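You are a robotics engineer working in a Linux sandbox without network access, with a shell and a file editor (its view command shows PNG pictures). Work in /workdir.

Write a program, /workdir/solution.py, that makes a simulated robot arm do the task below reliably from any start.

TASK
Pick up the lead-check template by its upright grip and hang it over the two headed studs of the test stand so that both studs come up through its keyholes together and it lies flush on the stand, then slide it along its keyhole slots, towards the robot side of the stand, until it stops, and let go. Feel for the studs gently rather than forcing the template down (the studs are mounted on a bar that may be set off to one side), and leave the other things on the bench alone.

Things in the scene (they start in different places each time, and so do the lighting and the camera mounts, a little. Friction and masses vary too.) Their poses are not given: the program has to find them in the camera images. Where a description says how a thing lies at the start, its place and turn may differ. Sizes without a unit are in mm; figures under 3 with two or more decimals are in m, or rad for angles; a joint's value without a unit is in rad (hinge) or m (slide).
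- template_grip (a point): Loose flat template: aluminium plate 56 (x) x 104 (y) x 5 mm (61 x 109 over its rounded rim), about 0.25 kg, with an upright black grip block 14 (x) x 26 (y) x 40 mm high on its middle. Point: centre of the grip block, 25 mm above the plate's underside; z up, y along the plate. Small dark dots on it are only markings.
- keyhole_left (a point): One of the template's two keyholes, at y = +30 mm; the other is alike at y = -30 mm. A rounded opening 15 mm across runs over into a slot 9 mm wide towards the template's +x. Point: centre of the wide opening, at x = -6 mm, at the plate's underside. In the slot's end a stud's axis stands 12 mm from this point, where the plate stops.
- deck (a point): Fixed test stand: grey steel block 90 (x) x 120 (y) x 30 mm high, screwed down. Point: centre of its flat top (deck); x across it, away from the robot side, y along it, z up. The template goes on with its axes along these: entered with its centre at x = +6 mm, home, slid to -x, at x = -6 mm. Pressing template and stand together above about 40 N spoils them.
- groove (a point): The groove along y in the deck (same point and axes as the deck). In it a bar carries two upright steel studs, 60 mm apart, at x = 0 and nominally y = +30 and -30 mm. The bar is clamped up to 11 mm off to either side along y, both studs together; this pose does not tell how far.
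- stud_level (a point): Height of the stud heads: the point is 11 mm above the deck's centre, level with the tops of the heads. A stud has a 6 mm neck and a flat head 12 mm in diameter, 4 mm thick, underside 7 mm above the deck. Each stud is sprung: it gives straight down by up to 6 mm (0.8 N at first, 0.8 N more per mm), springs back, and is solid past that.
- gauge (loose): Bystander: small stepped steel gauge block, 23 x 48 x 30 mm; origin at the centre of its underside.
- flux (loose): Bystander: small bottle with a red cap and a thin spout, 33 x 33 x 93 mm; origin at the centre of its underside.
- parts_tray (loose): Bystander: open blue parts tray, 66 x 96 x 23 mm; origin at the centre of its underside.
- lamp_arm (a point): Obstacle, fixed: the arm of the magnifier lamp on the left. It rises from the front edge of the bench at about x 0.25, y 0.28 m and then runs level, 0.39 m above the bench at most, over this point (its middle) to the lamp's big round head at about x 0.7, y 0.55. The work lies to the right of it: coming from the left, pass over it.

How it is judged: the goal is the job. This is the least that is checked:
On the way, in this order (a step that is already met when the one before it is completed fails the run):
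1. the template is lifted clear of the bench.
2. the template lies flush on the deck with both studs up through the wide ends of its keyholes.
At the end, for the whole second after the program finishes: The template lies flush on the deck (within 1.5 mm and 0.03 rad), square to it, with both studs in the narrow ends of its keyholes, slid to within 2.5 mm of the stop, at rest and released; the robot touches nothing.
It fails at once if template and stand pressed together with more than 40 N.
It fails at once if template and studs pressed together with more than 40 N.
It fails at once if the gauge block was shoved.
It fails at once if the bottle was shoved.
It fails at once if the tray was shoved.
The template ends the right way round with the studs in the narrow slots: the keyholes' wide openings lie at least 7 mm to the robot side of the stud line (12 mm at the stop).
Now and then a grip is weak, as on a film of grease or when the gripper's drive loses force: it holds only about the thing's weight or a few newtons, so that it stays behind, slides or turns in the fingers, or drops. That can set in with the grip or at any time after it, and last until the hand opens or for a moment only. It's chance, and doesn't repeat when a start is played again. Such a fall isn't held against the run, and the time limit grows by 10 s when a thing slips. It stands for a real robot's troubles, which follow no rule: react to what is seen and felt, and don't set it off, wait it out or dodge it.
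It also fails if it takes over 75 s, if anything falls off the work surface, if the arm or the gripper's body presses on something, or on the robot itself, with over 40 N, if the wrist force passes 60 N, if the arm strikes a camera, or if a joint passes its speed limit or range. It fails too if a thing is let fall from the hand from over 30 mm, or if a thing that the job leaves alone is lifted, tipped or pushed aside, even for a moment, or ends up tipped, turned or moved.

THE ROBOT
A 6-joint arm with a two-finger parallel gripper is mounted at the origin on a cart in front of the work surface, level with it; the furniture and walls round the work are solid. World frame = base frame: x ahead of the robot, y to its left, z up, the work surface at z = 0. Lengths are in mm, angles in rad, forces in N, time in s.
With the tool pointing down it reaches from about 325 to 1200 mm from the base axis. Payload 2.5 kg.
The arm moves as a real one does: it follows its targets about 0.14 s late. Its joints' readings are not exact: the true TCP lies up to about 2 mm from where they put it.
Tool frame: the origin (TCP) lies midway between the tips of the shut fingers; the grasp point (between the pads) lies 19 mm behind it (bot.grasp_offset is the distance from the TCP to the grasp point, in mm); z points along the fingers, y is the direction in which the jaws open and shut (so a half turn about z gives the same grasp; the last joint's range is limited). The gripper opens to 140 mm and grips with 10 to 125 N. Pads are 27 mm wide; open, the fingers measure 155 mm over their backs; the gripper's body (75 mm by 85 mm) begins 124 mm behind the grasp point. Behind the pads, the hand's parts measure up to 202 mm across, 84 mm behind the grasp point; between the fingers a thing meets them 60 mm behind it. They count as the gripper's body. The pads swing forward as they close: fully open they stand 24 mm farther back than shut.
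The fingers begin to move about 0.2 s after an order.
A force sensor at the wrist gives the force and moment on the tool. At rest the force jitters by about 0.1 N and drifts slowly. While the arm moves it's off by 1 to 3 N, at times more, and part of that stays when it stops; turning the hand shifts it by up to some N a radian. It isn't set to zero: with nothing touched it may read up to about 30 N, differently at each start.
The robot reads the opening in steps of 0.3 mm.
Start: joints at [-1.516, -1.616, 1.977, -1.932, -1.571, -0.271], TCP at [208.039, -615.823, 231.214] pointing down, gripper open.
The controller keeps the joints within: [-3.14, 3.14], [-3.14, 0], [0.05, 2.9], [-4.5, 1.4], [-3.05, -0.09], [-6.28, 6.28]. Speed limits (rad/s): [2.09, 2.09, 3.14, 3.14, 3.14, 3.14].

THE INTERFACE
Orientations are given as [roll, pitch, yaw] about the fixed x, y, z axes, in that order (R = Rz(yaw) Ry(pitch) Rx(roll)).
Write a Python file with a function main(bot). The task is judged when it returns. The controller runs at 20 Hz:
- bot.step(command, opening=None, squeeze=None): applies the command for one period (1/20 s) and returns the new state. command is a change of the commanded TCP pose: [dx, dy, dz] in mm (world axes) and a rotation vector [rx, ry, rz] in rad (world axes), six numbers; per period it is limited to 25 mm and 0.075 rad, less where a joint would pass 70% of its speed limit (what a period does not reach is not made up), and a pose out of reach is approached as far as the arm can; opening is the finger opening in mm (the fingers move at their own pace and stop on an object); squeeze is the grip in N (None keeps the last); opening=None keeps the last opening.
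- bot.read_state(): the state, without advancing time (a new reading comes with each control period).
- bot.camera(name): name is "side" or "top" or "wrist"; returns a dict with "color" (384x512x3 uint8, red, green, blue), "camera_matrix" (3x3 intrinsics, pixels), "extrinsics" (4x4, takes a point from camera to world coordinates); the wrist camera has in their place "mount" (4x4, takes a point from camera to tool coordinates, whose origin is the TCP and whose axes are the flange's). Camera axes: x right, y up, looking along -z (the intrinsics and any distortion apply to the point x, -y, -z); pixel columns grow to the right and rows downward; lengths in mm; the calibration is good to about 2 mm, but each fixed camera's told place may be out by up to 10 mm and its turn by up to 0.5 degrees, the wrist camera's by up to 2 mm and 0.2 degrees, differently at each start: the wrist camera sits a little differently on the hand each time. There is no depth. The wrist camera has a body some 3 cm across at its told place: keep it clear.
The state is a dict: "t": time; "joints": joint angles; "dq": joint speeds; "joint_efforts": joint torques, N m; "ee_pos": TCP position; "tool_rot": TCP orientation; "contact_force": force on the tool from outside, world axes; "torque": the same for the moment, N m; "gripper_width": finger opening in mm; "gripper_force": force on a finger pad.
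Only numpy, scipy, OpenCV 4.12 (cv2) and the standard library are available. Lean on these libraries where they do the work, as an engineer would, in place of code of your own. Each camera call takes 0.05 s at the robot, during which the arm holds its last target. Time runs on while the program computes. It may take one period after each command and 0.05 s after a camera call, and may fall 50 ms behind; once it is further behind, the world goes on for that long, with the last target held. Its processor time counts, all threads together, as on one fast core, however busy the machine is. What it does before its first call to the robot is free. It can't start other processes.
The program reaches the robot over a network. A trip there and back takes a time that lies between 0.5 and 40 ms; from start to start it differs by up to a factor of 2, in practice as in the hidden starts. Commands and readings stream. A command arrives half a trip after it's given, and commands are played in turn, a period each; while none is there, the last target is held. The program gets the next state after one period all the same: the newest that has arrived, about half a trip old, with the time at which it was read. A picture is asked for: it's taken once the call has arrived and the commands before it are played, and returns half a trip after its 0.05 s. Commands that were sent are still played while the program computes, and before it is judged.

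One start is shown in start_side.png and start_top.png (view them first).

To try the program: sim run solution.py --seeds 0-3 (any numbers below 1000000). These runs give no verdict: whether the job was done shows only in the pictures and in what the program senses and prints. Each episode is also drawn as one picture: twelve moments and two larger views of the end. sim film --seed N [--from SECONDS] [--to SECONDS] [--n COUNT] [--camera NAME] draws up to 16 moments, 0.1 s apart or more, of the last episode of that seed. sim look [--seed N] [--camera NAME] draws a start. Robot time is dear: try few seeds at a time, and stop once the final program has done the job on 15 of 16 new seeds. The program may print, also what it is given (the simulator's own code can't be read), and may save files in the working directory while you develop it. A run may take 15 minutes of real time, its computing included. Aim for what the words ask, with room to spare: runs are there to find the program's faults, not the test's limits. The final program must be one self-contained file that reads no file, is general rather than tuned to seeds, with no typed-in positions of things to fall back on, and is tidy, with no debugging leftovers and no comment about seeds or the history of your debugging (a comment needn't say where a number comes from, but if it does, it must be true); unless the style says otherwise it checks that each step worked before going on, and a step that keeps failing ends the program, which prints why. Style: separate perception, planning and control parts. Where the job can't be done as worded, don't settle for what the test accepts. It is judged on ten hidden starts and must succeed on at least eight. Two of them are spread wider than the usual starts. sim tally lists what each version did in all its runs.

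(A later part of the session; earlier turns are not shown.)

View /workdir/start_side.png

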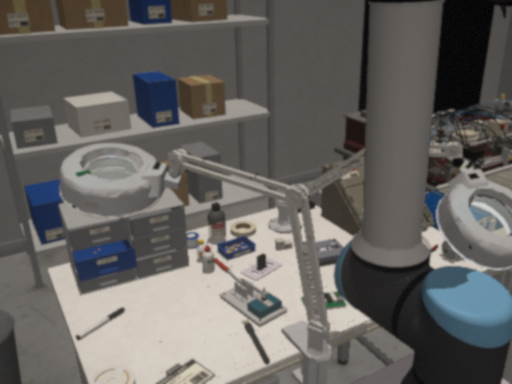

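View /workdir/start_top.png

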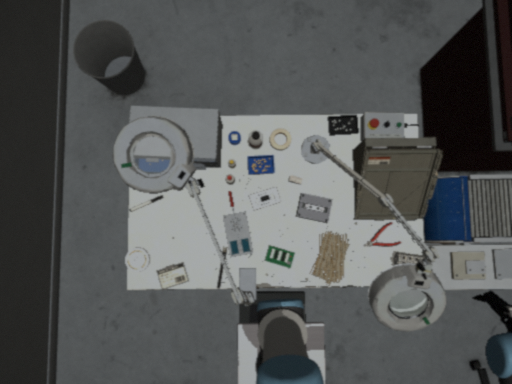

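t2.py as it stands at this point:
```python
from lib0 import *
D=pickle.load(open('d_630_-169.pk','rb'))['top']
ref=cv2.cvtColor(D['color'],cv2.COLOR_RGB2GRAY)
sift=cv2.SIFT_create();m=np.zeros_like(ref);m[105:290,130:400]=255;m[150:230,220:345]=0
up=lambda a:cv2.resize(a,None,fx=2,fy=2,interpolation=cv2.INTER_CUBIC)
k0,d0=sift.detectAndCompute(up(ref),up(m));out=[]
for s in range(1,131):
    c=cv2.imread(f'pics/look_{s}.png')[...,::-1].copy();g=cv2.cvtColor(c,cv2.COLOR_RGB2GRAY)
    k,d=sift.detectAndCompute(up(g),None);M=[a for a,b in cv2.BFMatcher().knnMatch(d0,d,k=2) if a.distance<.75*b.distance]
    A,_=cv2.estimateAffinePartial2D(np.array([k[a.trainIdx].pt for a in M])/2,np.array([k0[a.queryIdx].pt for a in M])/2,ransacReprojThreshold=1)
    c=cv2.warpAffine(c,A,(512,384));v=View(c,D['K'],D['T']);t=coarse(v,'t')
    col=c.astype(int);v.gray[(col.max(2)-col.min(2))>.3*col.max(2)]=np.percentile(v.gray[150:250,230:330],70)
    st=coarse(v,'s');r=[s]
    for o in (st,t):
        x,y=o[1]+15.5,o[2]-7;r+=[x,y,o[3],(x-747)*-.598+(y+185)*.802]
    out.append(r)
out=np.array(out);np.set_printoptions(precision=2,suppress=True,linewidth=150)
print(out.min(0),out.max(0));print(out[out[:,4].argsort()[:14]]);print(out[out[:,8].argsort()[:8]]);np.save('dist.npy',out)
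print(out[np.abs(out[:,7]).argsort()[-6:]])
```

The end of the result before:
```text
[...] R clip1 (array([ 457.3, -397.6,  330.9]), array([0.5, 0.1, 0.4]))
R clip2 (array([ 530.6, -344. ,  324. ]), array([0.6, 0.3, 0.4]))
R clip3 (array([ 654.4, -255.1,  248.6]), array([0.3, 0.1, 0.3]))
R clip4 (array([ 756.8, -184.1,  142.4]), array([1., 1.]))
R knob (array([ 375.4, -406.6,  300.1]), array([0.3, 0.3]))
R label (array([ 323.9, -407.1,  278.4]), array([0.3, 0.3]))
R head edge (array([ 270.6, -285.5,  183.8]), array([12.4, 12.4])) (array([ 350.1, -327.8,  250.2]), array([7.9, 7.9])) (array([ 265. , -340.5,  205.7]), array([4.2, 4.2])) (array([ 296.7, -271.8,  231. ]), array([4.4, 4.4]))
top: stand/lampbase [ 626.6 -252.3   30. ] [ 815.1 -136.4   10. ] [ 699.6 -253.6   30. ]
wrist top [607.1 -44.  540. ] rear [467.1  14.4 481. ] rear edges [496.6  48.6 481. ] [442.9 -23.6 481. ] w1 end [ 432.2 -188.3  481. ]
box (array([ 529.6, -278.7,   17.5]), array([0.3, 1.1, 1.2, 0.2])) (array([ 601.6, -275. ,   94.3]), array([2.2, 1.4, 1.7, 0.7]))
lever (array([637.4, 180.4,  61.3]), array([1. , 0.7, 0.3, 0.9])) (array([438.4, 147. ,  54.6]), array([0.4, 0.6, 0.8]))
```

```bash
cd /workdir; cat > solution.py <<'E'
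"""Hang the lead-check template on the studs of the test stand and slide it home.

Perception  finds the stand by its screws and the template by its rows of dots in wrist pictures.
Planning    turns their poses into hand poses that keep the arm clear of the two bench lamps.
Control     streams smooth moves and force-guarded ones to the arm.
Job         runs the steps, checks each of them and recovers from a slipping grip.

Lengths are in mm, angles in rad, forces in N. A pose is a 4x4 matrix. The template's frame has
its origin at the centre of the plate's underside, the stand's at the centre of the deck.
"""
from collections import namedtuple

import cv2
import numpy as np
from scipy.ndimage import map_coordinates
from scipy.optimize import least_squares
from scipy.spatial import cKDTree
from scipy.spatial.distance import cdist
from scipy.spatial.transform import Rotation

# The template. Each row of dots runs from its smallest dot to its largest, along +y.
PLATE_TOP = 5.0
GRIP_TOP = 45.0
GRIP_WIDTH = 26.0
DOT_SPAN = 36.0
DOT_ROW_X = 19.0
NEAR_DOTS = np.array([[-DOT_ROW_X, y, PLATE_TOP] for y in np.linspace(-18.0, 18.0, 5)])
FAR_DOTS = NEAR_DOTS * [-1, 1, 1]

# The stand.
DECK_HEIGHT = 30.0
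STUD_TOP = 11.0
ENTRY_X, HOME_X = 6.0, -6.0
CORNER_SCREWS = np.array([[x, y, 0.5] for x in (-37.0, 37.0) for y in (-51.0, 51.0)])
BAR_SCREWS = np.array([[0.0, -14.0, -1.5], [0.0, 14.0, -1.5]])
BAR_SCREW_RADIUS = 5.0
BAR_RANGE = 13.0

UP = np.array([0.0, 0.0, 1.0])


class Failure(Exception):
    """The job cannot go on."""


class Retry(Exception):
    """This attempt went wrong, but another may work."""


def pose(xyz=(0.0, 0.0, 0.0), roll=0.0, pitch=0.0, yaw=0.0):
    result = np.eye(4)
    result[:3, :3] = Rotation.from_euler("xyz", [roll, pitch, yaw]).as_matrix()
    result[:3, 3] = xyz
    return result


def transform(frame, points):
    return points @ frame[:3, :3].T + frame[:3, 3]


def relative(frame, other):
    """The pose `other` as seen from `frame`."""
    return np.linalg.solve(frame, other)


def shifted(frame, offset):
    return pose(offset) @ frame


def yaw_of(frame):
    return np.arctan2(frame[1, 0], frame[0, 0])


def tilt_of(frame):
    return np.arccos(np.clip(frame[2, 2], -1.0, 1.0))


def levelled(frame, height):
    return pose([frame[0, 3], frame[1, 3], height], yaw=yaw_of(frame))


# ======================================================================================
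# Perception
# ======================================================================================

Sighting = namedtuple("Sighting", "view points pixels")
Stand = namedtuple("Stand", "pose bar")

PIXEL_NOISE = 0.25
# How far a fit may stray from its guess: x, y, z and the turns about them, in the thing's axes.
FREE = np.array([50.0, 50.0, 50.0, 0.3, 0.3, 1.0])
LEVEL = np.array([50.0, 50.0, 5.0, 1e-4, 1e-4, 1.0])
IN_PLANE = np.array([50.0, 50.0, 1e-2, 1e-4, 1e-4, 1.0])
NEAR_PLANE = np.array([5.0, 5.0, 0.5, 1e-4, 1e-4, 0.003])


class View:
    """A wrist picture with the poses of hand and camera at which it was taken."""

    def __init__(self, picture, tool):
        self.tool = tool
        self.camera = tool @ picture["mount"]
        self.matrix = picture["camera_matrix"]
        gray = cv2.cvtColor(picture["color"], cv2.COLOR_RGB2GRAY).astype(np.float32)
        # On a log scale a marking has the same contrast in light and in shadow.
        self.shade = np.log(cv2.GaussianBlur(gray, (0, 0), 0.5) + 8.0)

    def project(self, points):
        local = (points - self.camera[:3, 3]) @ self.camera[:3, :3] * [1, -1, -1]
        return (local / local[..., 2:] @ self.matrix.T)[..., :2]

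    def on_plane(self, pixels, height):
        """The world x, y at which the pixels' rays meet a level plane."""
        rays = np.c_[pixels, np.ones(len(pixels))] @ np.linalg.inv(self.matrix).T
        rays = rays * [1, -1, -1] @ self.camera[:3, :3].T
        return self.camera[:2, 3] + rays[:, :2] * (height - self.camera[2, 3]) / rays[:, 2:]

    def shade_at(self, points):
        pixels = self.project(points)
        return map_coordinates(self.shade, [pixels[..., 1], pixels[..., 0]], order=1, mode="nearest")

    def dark_spots(self, size, height):
        """Centres and areas (pixels) of round dark spots under `size` across, at about `height`."""
        radius = max(2, round(size / 2 * self.matrix[0, 0] / (self.camera[2, 3] - height)))
        disc = cv2.getStructuringElement(cv2.MORPH_ELLIPSE, (2 * radius + 1,) * 2)
        ground = cv2.morphologyEx(self.shade, cv2.MORPH_CLOSE, disc)
        depth = ground - self.shade
        smooth = cv2.GaussianBlur(depth, (0, 0), radius / 3)
        peaks = (smooth == cv2.dilate(smooth, disc)) & (smooth > 0.05) & (ground > np.log(28.0))
        centres = np.argwhere(peaks[radius:-radius, radius:-radius].T) + radius
        offsets = np.argwhere(disc.T) - radius
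        window = centres[:, None] + offsets
        patches = depth[window[..., 1], window[..., 0]]
        weights = np.clip(patches - 0.4 * patches.max(axis=1, keepdims=True), 0.0, None)
        weights /= weights.sum(axis=1, keepdims=True)
        means = weights @ offsets
        spread = offsets - means[:, None]
        axes = np.linalg.eigvalsh(np.einsum("nk,nki,nkj->nij", weights, spread, spread)) + 0.3
        is_round = axes[:, 1] < 2.2 * axes[:, 0]
        return (centres + means)[is_round], (1.0 - np.exp(-patches)).sum(axis=1)[is_round]


def fit_pose(sightings, guess, freedom):
    """The pose near `guess` that best explains the sightings."""
    def moved(change):
        return guess @ pose(change[:3], *change[3:])

    def residuals(scaled):
        frame = moved(scaled * freedom)
        errors = [s.view.project(transform(frame, s.points)) - s.pixels for s in sightings]
        return np.r_[np.concatenate(errors).ravel() / PIXEL_NOISE, scaled]

    fit = least_squares(residuals, np.zeros(6), loss="soft_l1", f_scale=2.0, ftol=1e-4, max_nfev=30)
    return moved(fit.x * freedom)


def sight_screws(view, stand_pose, tolerance):
    """The corner screws that show within `tolerance` of where `stand_pose` has them."""
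    screws = transform(stand_pose, CORNER_SCREWS)
    pixels, _ = view.dark_spots(8.5, screws[0, 2])
    distances, nearest = cKDTree(view.on_plane(pixels, screws[0, 2])).query(screws[:, :2])
    seen = distances < tolerance
    return Sighting(view, CORNER_SCREWS[seen], pixels[nearest[seen]])


def measure_bar(view, stand_pose):
    """The bar's offset along y, and the contrast with which its two screws show there."""
    offsets = np.arange(-BAR_RANGE, BAR_RANGE, 0.1)
    angles = np.linspace(0.0, 2 * np.pi, 32, endpoint=False)
    ring = np.c_[np.cos(angles), np.sin(angles), np.zeros_like(angles)]
    centres = (np.outer(offsets, [0, 1, 0])[:, None] + BAR_SCREWS)[:, :, None]
    outside, inside = (view.shade_at(transform(stand_pose, centres + ring * (BAR_SCREW_RADIUS + gap)))
                       for gap in (0.8, -0.8))
    contrast = np.tanh((outside - inside) / 0.6).mean(axis=(1, 2))
    weights = np.clip(contrast - 0.8 * contrast.max(), 1e-9, None)
    return np.average(offsets, weights=weights), contrast.max()


def find_stand(view):
    """The stand in a picture, or None: at least three corner screws round the two on the bar."""
    pixels, _ = view.dark_spots(8.5, DECK_HEIGHT)
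    spots = view.on_plane(pixels, DECK_HEIGHT)
    tree = cKDTree(spots)
    spacing = np.linalg.norm(CORNER_SCREWS[1] - CORNER_SCREWS[0])
    best, best_contrast = None, 0.3
    for right, left in np.argwhere(abs(cdist(spots, spots) - spacing) < 3.0):
        along = spots[left] - spots[right]
        if along[1] <= 0:
            continue
        side = pose([*spots[right], DECK_HEIGHT], yaw=np.arctan2(-along[0], along[1]))
        for corner in CORNER_SCREWS[::2]:
            guess = side @ pose(-corner)
            distances, nearest = tree.query(transform(guess, CORNER_SCREWS)[:, :2])
            seen = distances < 3.5
            if seen.sum() < 3 or measure_bar(view, guess)[1] < 0.15:
                continue
            found = fit_pose([Sighting(view, CORNER_SCREWS[seen], pixels[nearest[seen]])], guess, LEVEL)
            bar, contrast = measure_bar(view, found)
            if contrast > best_contrast:
                best, best_contrast = Stand(found, bar), contrast
    return best


def dot_rows(view, height):
    """All rows of five evenly spaced, growing dots, as pixels from the smallest to the largest."""
    pixels, areas = view.dark_spots(6.5, height)
    spots = view.on_plane(pixels, height)
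    ends = np.argwhere(abs(cdist(spots, spots) - DOT_SPAN) < 0.25 * DOT_SPAN)
    share = np.linspace(0.0, 1.0, 5)[:, None]
    expected = spots[ends[:, 0], None] * (1 - share) + spots[ends[:, 1], None] * share
    distances, rows = cKDTree(spots).query(expected)
    return [pixels[row] for row in rows[distances.max(axis=1) < 1.0]
            if np.all(areas[row[2:]] > areas[row[:3]]) and areas[row[3:]].sum() > 1.5 * areas[row[:2]].sum()]


def find_template(view, height=0.0):
    """A sighting of the template's dots and its rough pose, taken as level at `height`, or None."""
    rows = dot_rows(view, height + PLATE_TOP)
    grip = np.array([[0.0, y, z] for y in (-8.0, 0.0, 8.0) for z in (PLATE_TOP, 20.0)])
    between_dots = np.array([0.0, DOT_SPAN / 8, 0.0])
    best, best_score = None, 0.0
    for row in rows:
        spots = view.on_plane(row, height + PLATE_TOP)
        along = spots[-1] - spots[0]
        middle = pose([*spots.mean(axis=0), height], yaw=np.arctan2(-along[0], along[1]))
        for dots, others in ((NEAR_DOTS, FAR_DOTS), (FAR_DOTS, NEAR_DOTS)):
            guess = middle @ pose([-dots[0, 0], 0.0, 0.0])
            score = (np.median(view.shade_at(transform(guess, dots + between_dots)))
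                     - np.median(view.shade_at(transform(guess, grip))))
            if score < 0.35:
                continue
            sighting = Sighting(view, dots, row)
            for second in rows:
                gaps = view.on_plane(second, height + PLATE_TOP) - transform(guess, others)[:, :2]
                if np.linalg.norm(gaps, axis=1).max() < 14.0:
                    sighting = Sighting(view, np.r_[dots, others], np.r_[row, second])
                    score += 10.0
            if score > best_score:
                best, best_score = (sighting, guess), score
    return best


def track_template(view, expected, tolerance):
    """The near row of dots, if it shows within `tolerance` pixels of where `expected` has it."""
    dots = transform(expected, NEAR_DOTS)
    pixels, _ = view.dark_spots(6.5, dots[2, 2])
    distances, nearest = cKDTree(pixels).query(view.project(dots))
    seen = distances < tolerance
    return Sighting(view, NEAR_DOTS[seen], pixels[nearest[seen]]) if seen.sum() >= 4 else None


# ======================================================================================
# Planning
# ======================================================================================

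HAND_DOWN = pose(roll=np.pi, yaw=np.pi)  # jaws along y, wrist camera on the robot's side
TRANSIT_HEIGHT = 410.0
SEARCH_POSTS = [(620.0, -50.0, 290.0), (700.0, -50.0, 290.0), (540.0, -50.0, 290.0)]
LOOK_HEIGHT = 125.0
LOOK_LANE = (-70.0, 70.0)  # the range of y in which the hand can rise freely between the lamps
TIP_HEIGHT = 19.0  # fingertips above the plate's underside: over the stud heads
APPROACH = GRIP_TOP - TIP_HEIGHT + 11.0
CARRY_HEIGHT = DECK_HEIGHT + STUD_TOP + 14.0
HOVER = STUD_TOP + 3.0

# The cell's two fixed lamps as capsules (end, end, radius), surveyed with the wrist camera.
LAMPS = [((285, 125, 0), (300, 138, 365), 28), ((305, 142, 367), (625, 272, 367), 16),
         ((800, -150, 75), (580, -310, 295), 14), ((580, -310, 303), (410, -432, 313), 18),
         ((280, -385, 190), (320, -400, 195), 110)]
TCP_TO_WRIST, WRIST_LINK, WRIST_OFFSET = 361.0, 120.0, 174.0


def arm_spheres(tool):
    """Centres and radii of spheres that cover fingers, gripper body, camera and wrist."""
    chains = [(transform(tool, np.array(ends, float)), radius) for ends, radius in [
        *(([(0, side * 28, -10), (0, side * 42, -85)], 14) for side in (-1, 1)),
        *(([(0, side * 42, -85), (0, side * 52, -190)], 15) for side in (-1, 1)),
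        ([(0, 0, -175), (0, 0, -TCP_TO_WRIST)], 46), ([(40, 0, -224), (82, 0, -224)], 20)]]
    wrist = tool[:3, 3] - TCP_TO_WRIST * tool[:3, 2]
    swing = np.arctan2(wrist[1], wrist[0]) - np.arcsin(min(1.0, WRIST_OFFSET / np.hypot(*wrist[:2])))
    right = np.array([np.sin(swing), -np.cos(swing), 0.0])
    back = np.cross(tool[:3, 2], right)
    back /= np.linalg.norm(back)
    elbow_side = wrist + WRIST_LINK * back
    chains += [((wrist, elbow_side + 20 * back), 48), ((elbow_side, elbow_side + 150 * right), 50)]
    return (np.concatenate([np.linspace(*ends, 10) for ends, _ in chains]),
            np.repeat([radius for _, radius in chains], 10))


def lamp_clearance(tool):
    centres, radii = arm_spheres(tool)
    gaps = []
    for start, end, radius in LAMPS:
        axis = np.subtract(end, start)
        share = np.clip((centres - start) @ axis / (axis @ axis), 0.0, 1.0)
        gaps.append(np.linalg.norm(centres - start - np.outer(share, axis), axis=1) - radii - radius)
    return np.min(gaps)


def on_stand(stand, x, height=0.0, y=0.0):
    """The template's pose when it is square to the stand and in line with the studs."""
    return stand.pose @ pose([x, stand.bar + y, height])


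def plan_grasp(template, stand):
    """The hand's pose in the template's frame, leaning no more than the lamps make it."""
    def grasp(lean):
        pad_middle = (GRIP_TOP - TIP_HEIGHT) / 2
        return pose([pad_middle * np.tan(lean), 0.0, TIP_HEIGHT], pitch=-lean) @ HAND_DOWN

    def clearance(lean):
        return min(lamp_clearance(shifted(place @ grasp(lean), rise * UP))
                   for place in (template, on_stand(stand, ENTRY_X)) for rise in (0.0, APPROACH))

    best = max(np.arange(-0.1, 0.31, 0.05), key=lambda lean: min(clearance(lean), 25.0) - 10 * abs(lean))
    if clearance(best) < -8.0:
        raise Failure("no grasp keeps the arm clear of the lamps")
    return grasp(best)


def look_poses(thing):
    """Hand poses from which a thing shows in front of the fingers, from different sides."""
    x, y = thing[0, 3], np.clip(thing[1, 3], *LOOK_LANE)
    aside = 55.0 if y < 0 else -55.0
    return [shifted(HAND_DOWN, [min(x + dx, 730.0), y + dy, LOOK_HEIGHT])
            for dx, dy in ((45.0, 0.0), (20.0, aside), (65.0, aside))]


def probe_offsets():
    """Where to feel for the studs: first where they were seen, then on two rings round that."""
    rings = [(radius, angle + turn) for radius, turn in ((1.8, 0.0), (3.2, np.pi / 6))
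             for angle in np.pi / 3 * np.array([0, 3, 1, 4, 2, 5])]
    return [(0.0, 0.0)] + [(r * np.cos(a), r * np.sin(a)) for r, a in rings]


# ======================================================================================
# Control
# ======================================================================================

PERIOD = 0.05
OPEN = 44.0
SQUEEZE = 70.0
BUMP_FORCE = 18.0


class Arm:
    """Keeps track of the commanded hand pose and moves it."""

    def __init__(self, bot):
        self.bot = bot
        self.state = bot.read_state()
        self.target = self.tool
        self.zero = np.array(self.state["contact_force"])

    @property
    def tool(self):
        return pose(self.state["ee_pos"], *self.state["tool_rot"])

    @property
    def force(self):
        return self.state["contact_force"] - self.zero

    @property
    def width(self):
        return self.state["gripper_width"]

    def step(self, target=None, **gripper):
        target = self.target if target is None else target
        turn = Rotation.from_matrix(target[:3, :3] @ self.target[:3, :3].T).as_rotvec()
        self.state = self.bot.step(np.r_[target[:3, 3] - self.target[:3, 3], turn], **gripper)
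        self.target = target

    def settle(self):
        for count in range(16):
            self.step()
            if count >= 2 and np.abs(self.state["dq"]).max() < 0.003:
                break

    def mean_force(self):
        readings = []
        for _ in range(3):
            self.step()
            readings.append(self.force)
        return np.mean(readings, axis=0)

    def tare(self):
        self.zero = self.zero + self.mean_force()

    def halt(self):
        """Takes back what the arm still lags behind its target."""
        lag = self.target[:3, 3] - self.tool[:3, 3]
        self.step(shifted(self.target, -lag * min(1.0, 20.0 / max(np.linalg.norm(lag), 1e-6))))

    def move(self, goal, speed=400.0, watch=None, **gripper):
        """A smooth straight move through free space; `watch` is called five times a second."""
        start, free_force = self.target, self.force
        offset = goal[:3, 3] - start[:3, 3]
        turn = Rotation.from_matrix(goal[:3, :3] @ start[:3, :3].T).as_rotvec()
        distance, angle = np.linalg.norm(offset), np.linalg.norm(turn)
        duration = max(np.pi / 2 * distance / speed, np.pi / 2 * angle / 1.3,
                       np.sqrt(distance / 220.0), np.sqrt(angle), PERIOD)
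        steps = int(np.ceil(duration / PERIOD))
        for count in range(1, steps + 1):
            share = (1 - np.cos(np.pi * count / steps)) / 2
            target = shifted(start, share * offset)
            target[:3, :3] = Rotation.from_rotvec(share * turn).as_matrix() @ start[:3, :3]
            self.step(target, **gripper)
            if np.linalg.norm(self.force - free_force) > BUMP_FORCE:
                self.halt()
                raise Retry("the hand ran into something")
            if watch and count % 4 == 0:
                watch()

    def rise_to(self, height, **options):
        if self.target[2, 3] < height:
            self.move(shifted(self.target, (height - self.target[2, 3]) * UP), **options)

    def push(self, direction, distance, speed, limit, press=None):
        """Creeps along `direction`, giving way to side forces, until something resists with
        `limit` (True) or `distance` is covered (False). `press` is an upward force to keep."""
        steps = max(1, int(np.ceil(distance / (speed * PERIOD))))
        for count in range(steps + 3):
            side = self.force - (self.force @ direction) * direction
            give = 0.015 * np.sign(side) * np.clip(np.abs(side) - 2.0, 0.0, 10.0)
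            if press is not None:
                give[2] = 0.008 * np.clip(side[2] - press, -3.0, 10.0)
            self.step(shifted(self.target, give + direction * (distance / steps if count < steps else 0.0)))
            if -self.force @ direction > limit or np.linalg.norm(self.force) > BUMP_FORCE:
                self.halt()
                return True
        return False

    def close(self):
        for opening in np.r_[np.linspace(OPEN, 32.0, 3), np.linspace(30.0, 22.0, 6), np.zeros(7)]:
            self.step(opening=opening, squeeze=SQUEEZE)

    def open(self):
        for _ in range(20):
            self.step(opening=OPEN)
            if self.width > OPEN - 2.0:
                return
        raise Failure("the hand does not open")

    def look(self, settle=True):
        if settle:
            self.settle()
        return View(self.bot.camera("wrist"), self.tool)


# ======================================================================================
# Job
# ======================================================================================

ATTEMPTS = 5
SLIP_PIXELS = 1.3
PROBE_HEIGHT = 6.7  # here a stud that misses its keyhole pushes back with 4 N, and is not yet solid
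STUD_FORCE = 2.3
TOUCH_FORCE = 4.5  # the template's weight and a light press
STOP_FORCE = 7.0


class Job:
    def __init__(self, bot):
        self.arm = Arm(bot)
        self.stand = None
        self.template = None  # its pose while it lies still and is known
        self.held = None  # its pose in the hand's frame while it is gripped
        self.parking = None  # the place on the bench where it last lay flat
        self.jaw_offset = 0.0  # where along y the camera sees a gripped template

    def report(self, text):
        print(f"{self.arm.state['t']:5.1f} s  {text}")

    @property
    def bench(self):
        """The height of the bench as the wrist camera sees it."""
        return self.stand.pose[2, 3] - DECK_HEIGHT

    @property
    def carried(self):
        return self.arm.target @ self.held

    def hand_for(self, template):
        return template @ np.linalg.inv(self.held)

    def is_hung(self, template):
        local = relative(on_stand(self.stand, 0.0), template)
        return (np.all(np.abs(local[:3, 3]) < [ENTRY_X + 4.0, 4.0, 4.5])
                and tilt_of(local) < 0.08 and abs(yaw_of(local)) < 0.1)

    def is_on_bench(self, template):
        return abs(template[2, 3] - self.bench) < 6.0 and tilt_of(template) < 0.08

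    # ---- finding things

    def travel(self, goal):
        """Moves the empty hand, keeping its fingertips above the things on the bench."""
        arm = self.arm
        if arm.target[2, 3] < LOOK_HEIGHT - 1.0:
            arm.rise_to(DECK_HEIGHT + TIP_HEIGHT + APPROACH)
            x, y, z = arm.target[:3, 3]
            if y < LOOK_LANE[0]:
                arm.move(shifted(HAND_DOWN, [x, LOOK_LANE[0], z + 15.0]))
            else:
                arm.rise_to(LOOK_HEIGHT)
        arm.move(goal)

    def search(self, finder, name, first_view=None):
        found = finder(first_view) if first_view else None
        for post in SEARCH_POSTS[1 if first_view else 0:]:
            if found:
                break
            self.travel(shifted(HAND_DOWN, post))
            found = finder(self.arm.look())
        if not found:
            raise Failure(f"the {name} is nowhere to be seen")
        return found

    def survey(self):
        arm = self.arm
        arm.rise_to(TRANSIT_HEIGHT, opening=OPEN)
        arm.move(shifted(HAND_DOWN, [*SEARCH_POSTS[0][:2], TRANSIT_HEIGHT]), speed=470.0)
        arm.move(shifted(HAND_DOWN, SEARCH_POSTS[0]))
        overview = arm.look()
        self.locate_stand(self.search(find_stand, "stand", overview))
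        self.locate_template(self.search(find_template, "template", overview)[1])

    def locate_stand(self, rough):
        """Measures the stand from close by, until two pictures agree on the bar's offset."""
        bars = [rough.bar]
        for hand in look_poses(rough.pose):
            self.travel(hand)
            stand = find_stand(self.arm.look())
            if stand and min(abs(stand.bar - bar) for bar in bars) < 1.0:
                self.stand = stand
                self.report(f"stand at {stand.pose[:2, 3].round(1)}, turned {yaw_of(stand.pose):.2f}, "
                            f"bar set off by {stand.bar:.1f}")
                return
            if stand:
                bars.append(stand.bar)
        raise Failure("the stand's bar cannot be made out")

    def locate_template(self, rough):
        """Measures the template from two sides, which also tells its height and tilt."""
        sightings = []
        for hand in look_poses(rough):
            self.travel(hand)
            found = find_template(self.arm.look())
            if found:
                sightings.append(found[0])
                rough = found[1]
            if len(sightings) >= 2 and any(len(s.points) > len(NEAR_DOTS) for s in sightings):
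                break
        if not sightings:
            raise Retry("the template does not show from close by")
        template = fit_pose(sightings, rough, FREE)
        if self.is_on_bench(template):
            template = self.parking = fit_pose(sightings, levelled(template, self.bench), IN_PLANE)
        elif self.is_hung(template):
            template = fit_pose(sightings, levelled(template, self.stand.pose[2, 3]), IN_PLANE)
        self.template = template
        self.report(f"template at {template[:3, 3].round(1)}, turned {yaw_of(template):.2f}, "
                    f"tilted {tilt_of(template):.2f}")

    def sight_nearby(self, view, expected):
        """The template's pose, if it shows close to `expected` and in the same plane, or None."""
        for row in dot_rows(view, transform(expected, NEAR_DOTS)[2, 2]):
            found = fit_pose([Sighting(view, NEAR_DOTS, row)], expected, IN_PLANE)
            misfit = np.abs(view.project(transform(found, NEAR_DOTS)) - row).max()
            change = relative(expected, found)
            if misfit < 1.0 and np.linalg.norm(change[:3, 3]) < 15.0 and abs(yaw_of(change)) < 0.4:
                return found
        return None

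    # ---- handling the template

    def grasp(self):
        arm, template = self.arm, self.template
        self.template = None
        hand = template @ plan_grasp(template, self.stand) @ pose([0.0, self.jaw_offset, 0.0])
        if np.linalg.norm(relative(hand, arm.target)[:2, 3]) > 6.0 or arm.target[2, 3] > hand[2, 3] + APPROACH:
            above = shifted(hand, APPROACH * template[:3, 2])
            arm.rise_to(above[2, 3])
            arm.move(shifted(above, max(0.0, DECK_HEIGHT + TIP_HEIGHT + APPROACH - above[2, 3]) * UP))
            arm.move(above)
        arm.move(hand, speed=70.0)
        arm.settle()
        arm.close()
        if abs(arm.width - GRIP_WIDTH) > 4.0:
            raise Retry(f"the fingers closed to {arm.width:.1f} mm, not on the grip")
        view = arm.look()
        gripped = self.sight_nearby(view, template)
        if gripped is None:
            raise Retry("the template does not sit in the hand as planned")
        self.held = relative(view.tool, gripped)
        self.jaw_offset = -relative(view.tool, gripped @ pose(TIP_HEIGHT * UP))[1, 3]

    def check_grip(self, settle=False):
        """Takes a picture and makes sure that the template still sits where it was gripped."""
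        view = self.arm.look(settle)
        if not track_template(view, view.tool @ self.held, SLIP_PIXELS):
            raise Retry("the template slipped in the fingers")
        return view

    def carry(self):
        arm = self.arm
        arm.rise_to(arm.target[2, 3] + 8.0)
        self.check_grip(settle=True)
        height = max(self.bench + CARRY_HEIGHT, self.carried[2, 3] + 60.0 * tilt_of(self.carried))
        arm.rise_to(arm.target[2, 3] + height - self.carried[2, 3], watch=self.check_grip)
        self.report("template lifted")
        over = on_stand(self.stand, ENTRY_X, height - self.stand.pose[2, 3])
        arm.move(self.hand_for(over), speed=170.0, watch=self.check_grip)
        self.check_grip()
        arm.move(self.hand_for(on_stand(self.stand, ENTRY_X, HOVER)), speed=30.0)

    def align(self):
        """Sees stand and template in one picture, so that the camera's own errors cancel."""
        for _ in range(2):
            view = self.check_grip(settle=True)
            screws = sight_screws(view, self.stand.pose, 5.0)
            if len(screws.points):
                self.stand = Stand(fit_pose([screws], self.stand.pose, NEAR_PLANE), self.stand.bar)
            if len(screws.points) >= 2:
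                break
        expected = view.tool @ self.held
        dots = track_template(view, expected, SLIP_PIXELS)
        self.held = relative(view.tool, fit_pose([dots], expected, IN_PLANE))

    def hang(self):
        """Feels for the studs, and lowers the template onto the deck once neither resists."""
        arm = self.arm
        for dx, dy in probe_offsets():
            arm.move(self.hand_for(on_stand(self.stand, ENTRY_X + dx, STUD_TOP + 1.5, dy)))
            arm.settle()
            arm.tare()
            blocked = arm.push(-UP, STUD_TOP + 1.5 - PROBE_HEIGHT, 9.0, 7.0)
            if not blocked and arm.mean_force()[2] < STUD_FORCE:
                touched = arm.push(-UP, PROBE_HEIGHT + 2.5, 5.0, TOUCH_FORCE)
                self.check_grip(settle=True)
                height = relative(self.stand.pose, arm.tool @ self.held)[2, 3]
                if not touched:
                    raise Retry("the deck was not felt")
                if height < 2.5:
                    self.report(f"template on the deck, felt at a height of {height:.1f}")
                    return
            self.report("a stud is in the way")
            arm.rise_to(arm.target[2, 3] + STUD_TOP + 1.5 - relative(self.stand.pose, self.carried)[2, 3])
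            self.check_grip()
        raise Retry("the studs were not found")

    def slide(self):
        """Slides the template towards the robot until the slots' ends stop it."""
        arm, home = self.arm, -self.stand.pose[:3, 0]
        left = relative(self.stand.pose, self.carried)[0, 3] - HOME_X
        press = float(np.clip(arm.mean_force()[2], 0.0, 3.0))
        stopped = left > 3.0 and arm.push(home, left - 2.5, 8.0, STOP_FORCE, press)
        stopped = stopped or arm.push(home, 5.5, 3.0, STOP_FORCE, press)
        self.report("the slide was stopped" if stopped else "no stop was felt")
        arm.settle()

    def release(self, height):
        """Opens the hand and notes where the template lies, if it lies flat at `height`."""
        expected = levelled(self.carried, height)
        self.arm.open()
        self.held = None
        self.template = self.sight_nearby(self.arm.look(), expected)

    def recover(self):
        """Puts down whatever the hand still holds and opens it."""
        arm = self.arm
        self.template = None
        arm.settle()
        if self.held is None or arm.width < GRIP_WIDTH - 8.0:
            self.held = None
            arm.open()
        elif self.is_hung(self.carried):
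            self.release(self.stand.pose[2, 3])
        else:
            self.set_down()

    def sag(self):
        """How far the template has sunk in the fingers; the most it can, if it does not show."""
        view = self.arm.look(settle=False)
        expected = view.tool @ self.held
        found = find_template(view, expected[2, 3])
        if not found:
            return GRIP_TOP - TIP_HEIGHT
        return max(0.0, expected[2, 3] - fit_pose([found[0]], found[1], LEVEL * [1, 1, 10, 1, 1, 1])[2, 3])

    def set_down(self):
        """Takes the template back to its place on the bench, to be gripped afresh."""
        arm = self.arm
        if self.parking is None:
            raise Failure("there is no known free place to put the template down")
        if np.linalg.norm(self.carried[:2, 3] - self.parking[:2, 3]) > 12.0:
            height = self.bench + CARRY_HEIGHT + self.sag()
            arm.rise_to(arm.target[2, 3] + height - self.carried[2, 3])
            arm.move(self.hand_for(levelled(self.parking, height)), speed=170.0, watch=self.check_width)
        gap = self.carried[2, 3] - self.bench - self.sag()
        if gap > 8.0:
            arm.move(shifted(arm.target, (8.0 - gap) * UP), speed=60.0, watch=self.check_width)
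        arm.settle()
        arm.tare()
        arm.push(-UP, self.carried[2, 3] - self.bench + 1.0, 9.0, TOUCH_FORCE)
        self.release(self.bench)

    def check_width(self):
        if self.arm.width < GRIP_WIDTH - 8.0:
            raise Retry("the template fell from the hand")

    def is_home(self):
        if self.template is None or not self.is_hung(self.template):
            return False
        return relative(self.stand.pose, self.template)[0, 3] < HOME_X + 1.5

    # ---- the whole job

    def attempt(self):
        arm, deck = self.arm, self.stand.pose[2, 3]
        if self.template is None:
            self.locate_template(self.search(find_template, "template")[1])
        if not self.is_hung(self.template):
            gripped_square = self.is_on_bench(self.template)
            self.grasp()
            self.carry()
            self.align()
            self.hang()
            if not gripped_square:
                self.release(deck)
                if self.template is None:
                    raise Retry("the template does not lie flat on the deck")
        if self.held is None:
            arm.settle()
            arm.tare()
            self.grasp()
        self.slide()
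        self.release(deck)
        if not self.is_home():
            raise Retry("the template is not at the stop")

    def finish(self):
        self.arm.rise_to(self.arm.target[2, 3] + APPROACH, speed=80.0)
        self.template = self.sight_nearby(self.arm.look(), self.template) if self.template is not None else None

    def run(self):
        self.survey()
        for _ in range(ATTEMPTS):
            try:
                self.attempt()
                local = relative(on_stand(self.stand, HOME_X), self.template)
                self.arm.rise_to(self.arm.target[2, 3] + APPROACH, speed=80.0)
                self.arm.settle()
                self.report(f"done: the template lies {local[0, 3]:.1f} from the stop, "
                            f"{local[1, 3]:.1f} aside, turned {yaw_of(local):.3f}")
                return
            except Retry as problem:
                self.report(f"{problem}; trying again")
            if self.held is not None or self.arm.width < OPEN - 2.0:
                try:
                    self.recover()
                except Retry as problem:
                    self.report(str(problem))
                    self.recover()
        raise Failure(f"{ATTEMPTS} attempts went wrong")


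def main(bot):
    job = Job(bot)
    try:
        job.run()
    except (Failure, Retry) as problem:
        job.report(f"giving up: {problem}")
E
cat > t4.py <<'E'
import pickle,time,numpy as np
from solution import *
np.set_printoptions(precision=2,suppress=True,linewidth=150)
def mk(d): return View(dict(color=d['color'],camera_matrix=d['K'],mount=d['mount']),d['tool'])
for f in ('d_630_-169.pk','lamps.pk'):
    for k,d in pickle.load(open(f,'rb')).items():
        if not isinstance(d,dict) or 'mount' not in d: continue
        t0=time.time();v=mk(d);s=find_stand(v);t1=time.time();t=find_template(v);t2=time.time()
        print(k,s and (s.pose[:3,3],round(yaw_of(s.pose),3),round(s.bar,2),round(measure_bar(v,s.pose)[1],2)),t and (len(t[0].points),t[1][:2,3],round(yaw_of(t[1]),3)),round(t1-t0,3),round(t2-t1,3))
import solution
for r in np.load('dist.npy'):
    if r[2]<-300 or r[1]>690: continue
    st=Stand(pose([r[1],r[2],30],yaw=r[3]),-11 if r[2]<-60 else 11);t=pose([r[5],r[6],0],yaw=r[7])
    try: g=plan_grasp(t,st)
    except Failure: print(r,'FAIL');continue
    c=lambda g,p:min(lamp_clearance(shifted(p@g,z*UP)) for z in (0,37));g0=pose([0,0,19])@HAND_DOWN
    if min(c(g0,t),c(g0,on_stand(st,6)))<15: print(r[[0,1,2,5,6]],'upright',np.array([c(g0,t),c(g0,on_stand(st,6))]),'lean',round(np.arcsin(g[0,2]),2),np.array([c(g,t),c(g,on_stand(st,6))]))
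print('known hit',lamp_clearance(pose([667.5,-172.5,128],yaw=-.15)@HAND_DOWN),'known free',lamp_clearance(pose([630,-169,70],yaw=-.15)@HAND_DOWN))
E
python3 t4.py
```

```text
hi (array([ 646.55, -181.27,   29.8 ]), np.float64(-0.163), np.float64(10.85), np.float32(0.66)) (10, array([644.34,   9.72]), np.float64(-0.088)) 0.119 0.018
L0 (array([ 646.57, -181.18,   30.39]), np.float64(-0.166), np.float64(10.86), np.float32(0.59)) (10, array([644.43,   9.93]), np.float64(-0.102)) 0.157 0.013
L1 (array([ 646.61, -181.07,   28.11]), np.float64(-0.163), np.float64(10.55), np.float32(0.66)) (10, array([643.94,   9.03]), np.float64(-0.087)) 0.273 0.033
L2 (array([ 646.55, -180.42,   29.78]), np.float64(-0.167), np.float64(10.91), np.float32(0.74)) (10, array([644.34,  10.89]), np.float64(-0.098)) 0.271 0.008
mid (array([ 645.47, -179.78,   31.96]), np.float64(-0.169), np.float64(10.67), np.float32(0.72)) (5, array([643.67,  10.78]), np.float64(-0.093)) 0.067 0.011
s0 None None 0.013 0.006
s1 None None 0.027 0.007
t0 None (5, array([643.02,  11.77]), np.float64(-0.087)) 0.017 0.007
t1 None (5, array([643.12,  12.  ]), np.float64(-0.091)) 0.016 0.007
t2 None (5, array([642.89,  12.07]), np.float64(-0.091)) 0.014 0.008
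t3 None None 0.017 0.007
t4 None None 0.014 0.006
t5 None None 0.091 0.007
L0 None (5, array([570.89, -47.09]), np.float64(-0.248)) 0.093 0.011
L1 (array([ 660.2 , -204.52,   28.76]), np.float64(0.031), np.float64(8.95), np.float32(0.62)) (5, array([571.03, -46.67]), np.float64(-0.264)) 0.448 0.02
L2 (array([ 661.06, -204.06,   28.05]), np.float64(0.029), np.float64(9.1), np.float32(0.65)) (10, array([571.87, -46.03]), np.float64(-0.254)) 0.141 0.014
L3 (array([407.66, -42.26,  43.68]), np.float64(0.023), np.float64(8.82), np.float32(0.3)) (5, array([572.17, -45.46]), np.float64(-0.263)) 0.19 0.012
L4 None None 0.173 0.012
L5 None (5, array([572.59, -43.84]), np.float64(-0.254)) 0.09 0.008
L6 (array([ 661.25, -203.03,   29.96]), np.float64(0.029), np.float64(9.42), np.float32(0.63)) (10, array([572.84, -43.93]), np.float64(-0.249)) 0.054 0.007
hi (array([ 660.36, -202.94,   30.84]), np.float64(0.03), np.float64(9.48), np.float32(0.75)) (10, array([572.24, -44.37]), np.float64(-0.247)) 0.038 0.005
lo None (10, array([571.58, -43.96]), np.float64(-0.25)) 0.007 0.005
[   1.   615.5 -188.   582.5   37. ] upright [56.49 -5.69] lean 0.25 [23.03 19.52]
[   2.   600.5 -182.   579.5   22. ] upright [66.12 14.79] lean 0.1 [44.17 25.8 ]
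[   4.   645.5 -176.   645.5   10. ] upright [102.98  -6.7 ] lean 0.3 [62.08 23.64]
[   7.   630.5 -161.   591.5   -5. ] upright [91.14  5.43] lean 0.25 [34.88 22.15]
[  21.   579.5    4.   627.5 -170. ] upright [ 7.1  81.13] lean 0.25 [21.29 25.42]
[  47.   615.5 -173.   612.5   46. ] upright [62.51  3.26] lean 0.3 [53.01 25.74]
[  49.   576.5 -194.   543.5  -56. ] upright [103.45   7.23] lean 0.3 [62.63 26.09]
[  54.   501.5  -41.   612.5 -194. ] upright [ 3.71 70.19] lean 0.2 [27.48 24.73]
[  60.   606.5 -179.   576.5  -23. ] upright [97.99  2.87] lean 0.25 [34.95 22.59]
[  74.   549.5   28.   651.5 -158. ] upright [ 4.31 51.15] lean 0.15 [11.26 19.56]
[  75.   633.5 -182.   600.5   37. ] upright [ 64.07 -13.59] lean 0.3 [17.86  7.37]
[  82.   630.5 -176.   522.5    7. ] upright [49.4   1.33] lean 0.1 [21.63 13.02]
[  88.   582.5 -194.   612.5  -35. ] upright [122.76  14.5 ] lean 0.1 [111.5   26.87]
[  89.   612.5 -173.   540.5    4. ] upright [62.3   8.36] lean 0.15 [27.75 23.52]
[  91.   573.5   22.   624.5 -185. ] upright [-1.91 63.6 ] lean 0.3 [16.96 13.53]
[ 102.    654.5  -200.      0.     43.28  573.5   -44.     -0.45  216.84] FAIL
[ 107.   606.5 -170.   528.5  -35. ] upright [79.42 10.55] lean 0.2 [27.44 25.99]
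[ 124.   612.5    1.   603.5 -191. ] upright [11.39 95.44] lean 0.15 [29.28 69.43]
[ 125.   615.5 -200.   603.5  -14. ] upright [103.04 -19.59] lean 0.3 [50.87  5.07]
[ 129.   630.5 -185.   573.5  -26. ] upright [ 98.91 -11.18] lean 0.3 [52.41 17.24]
known hit 3.568541264878391 known free 21.01158138067177
```

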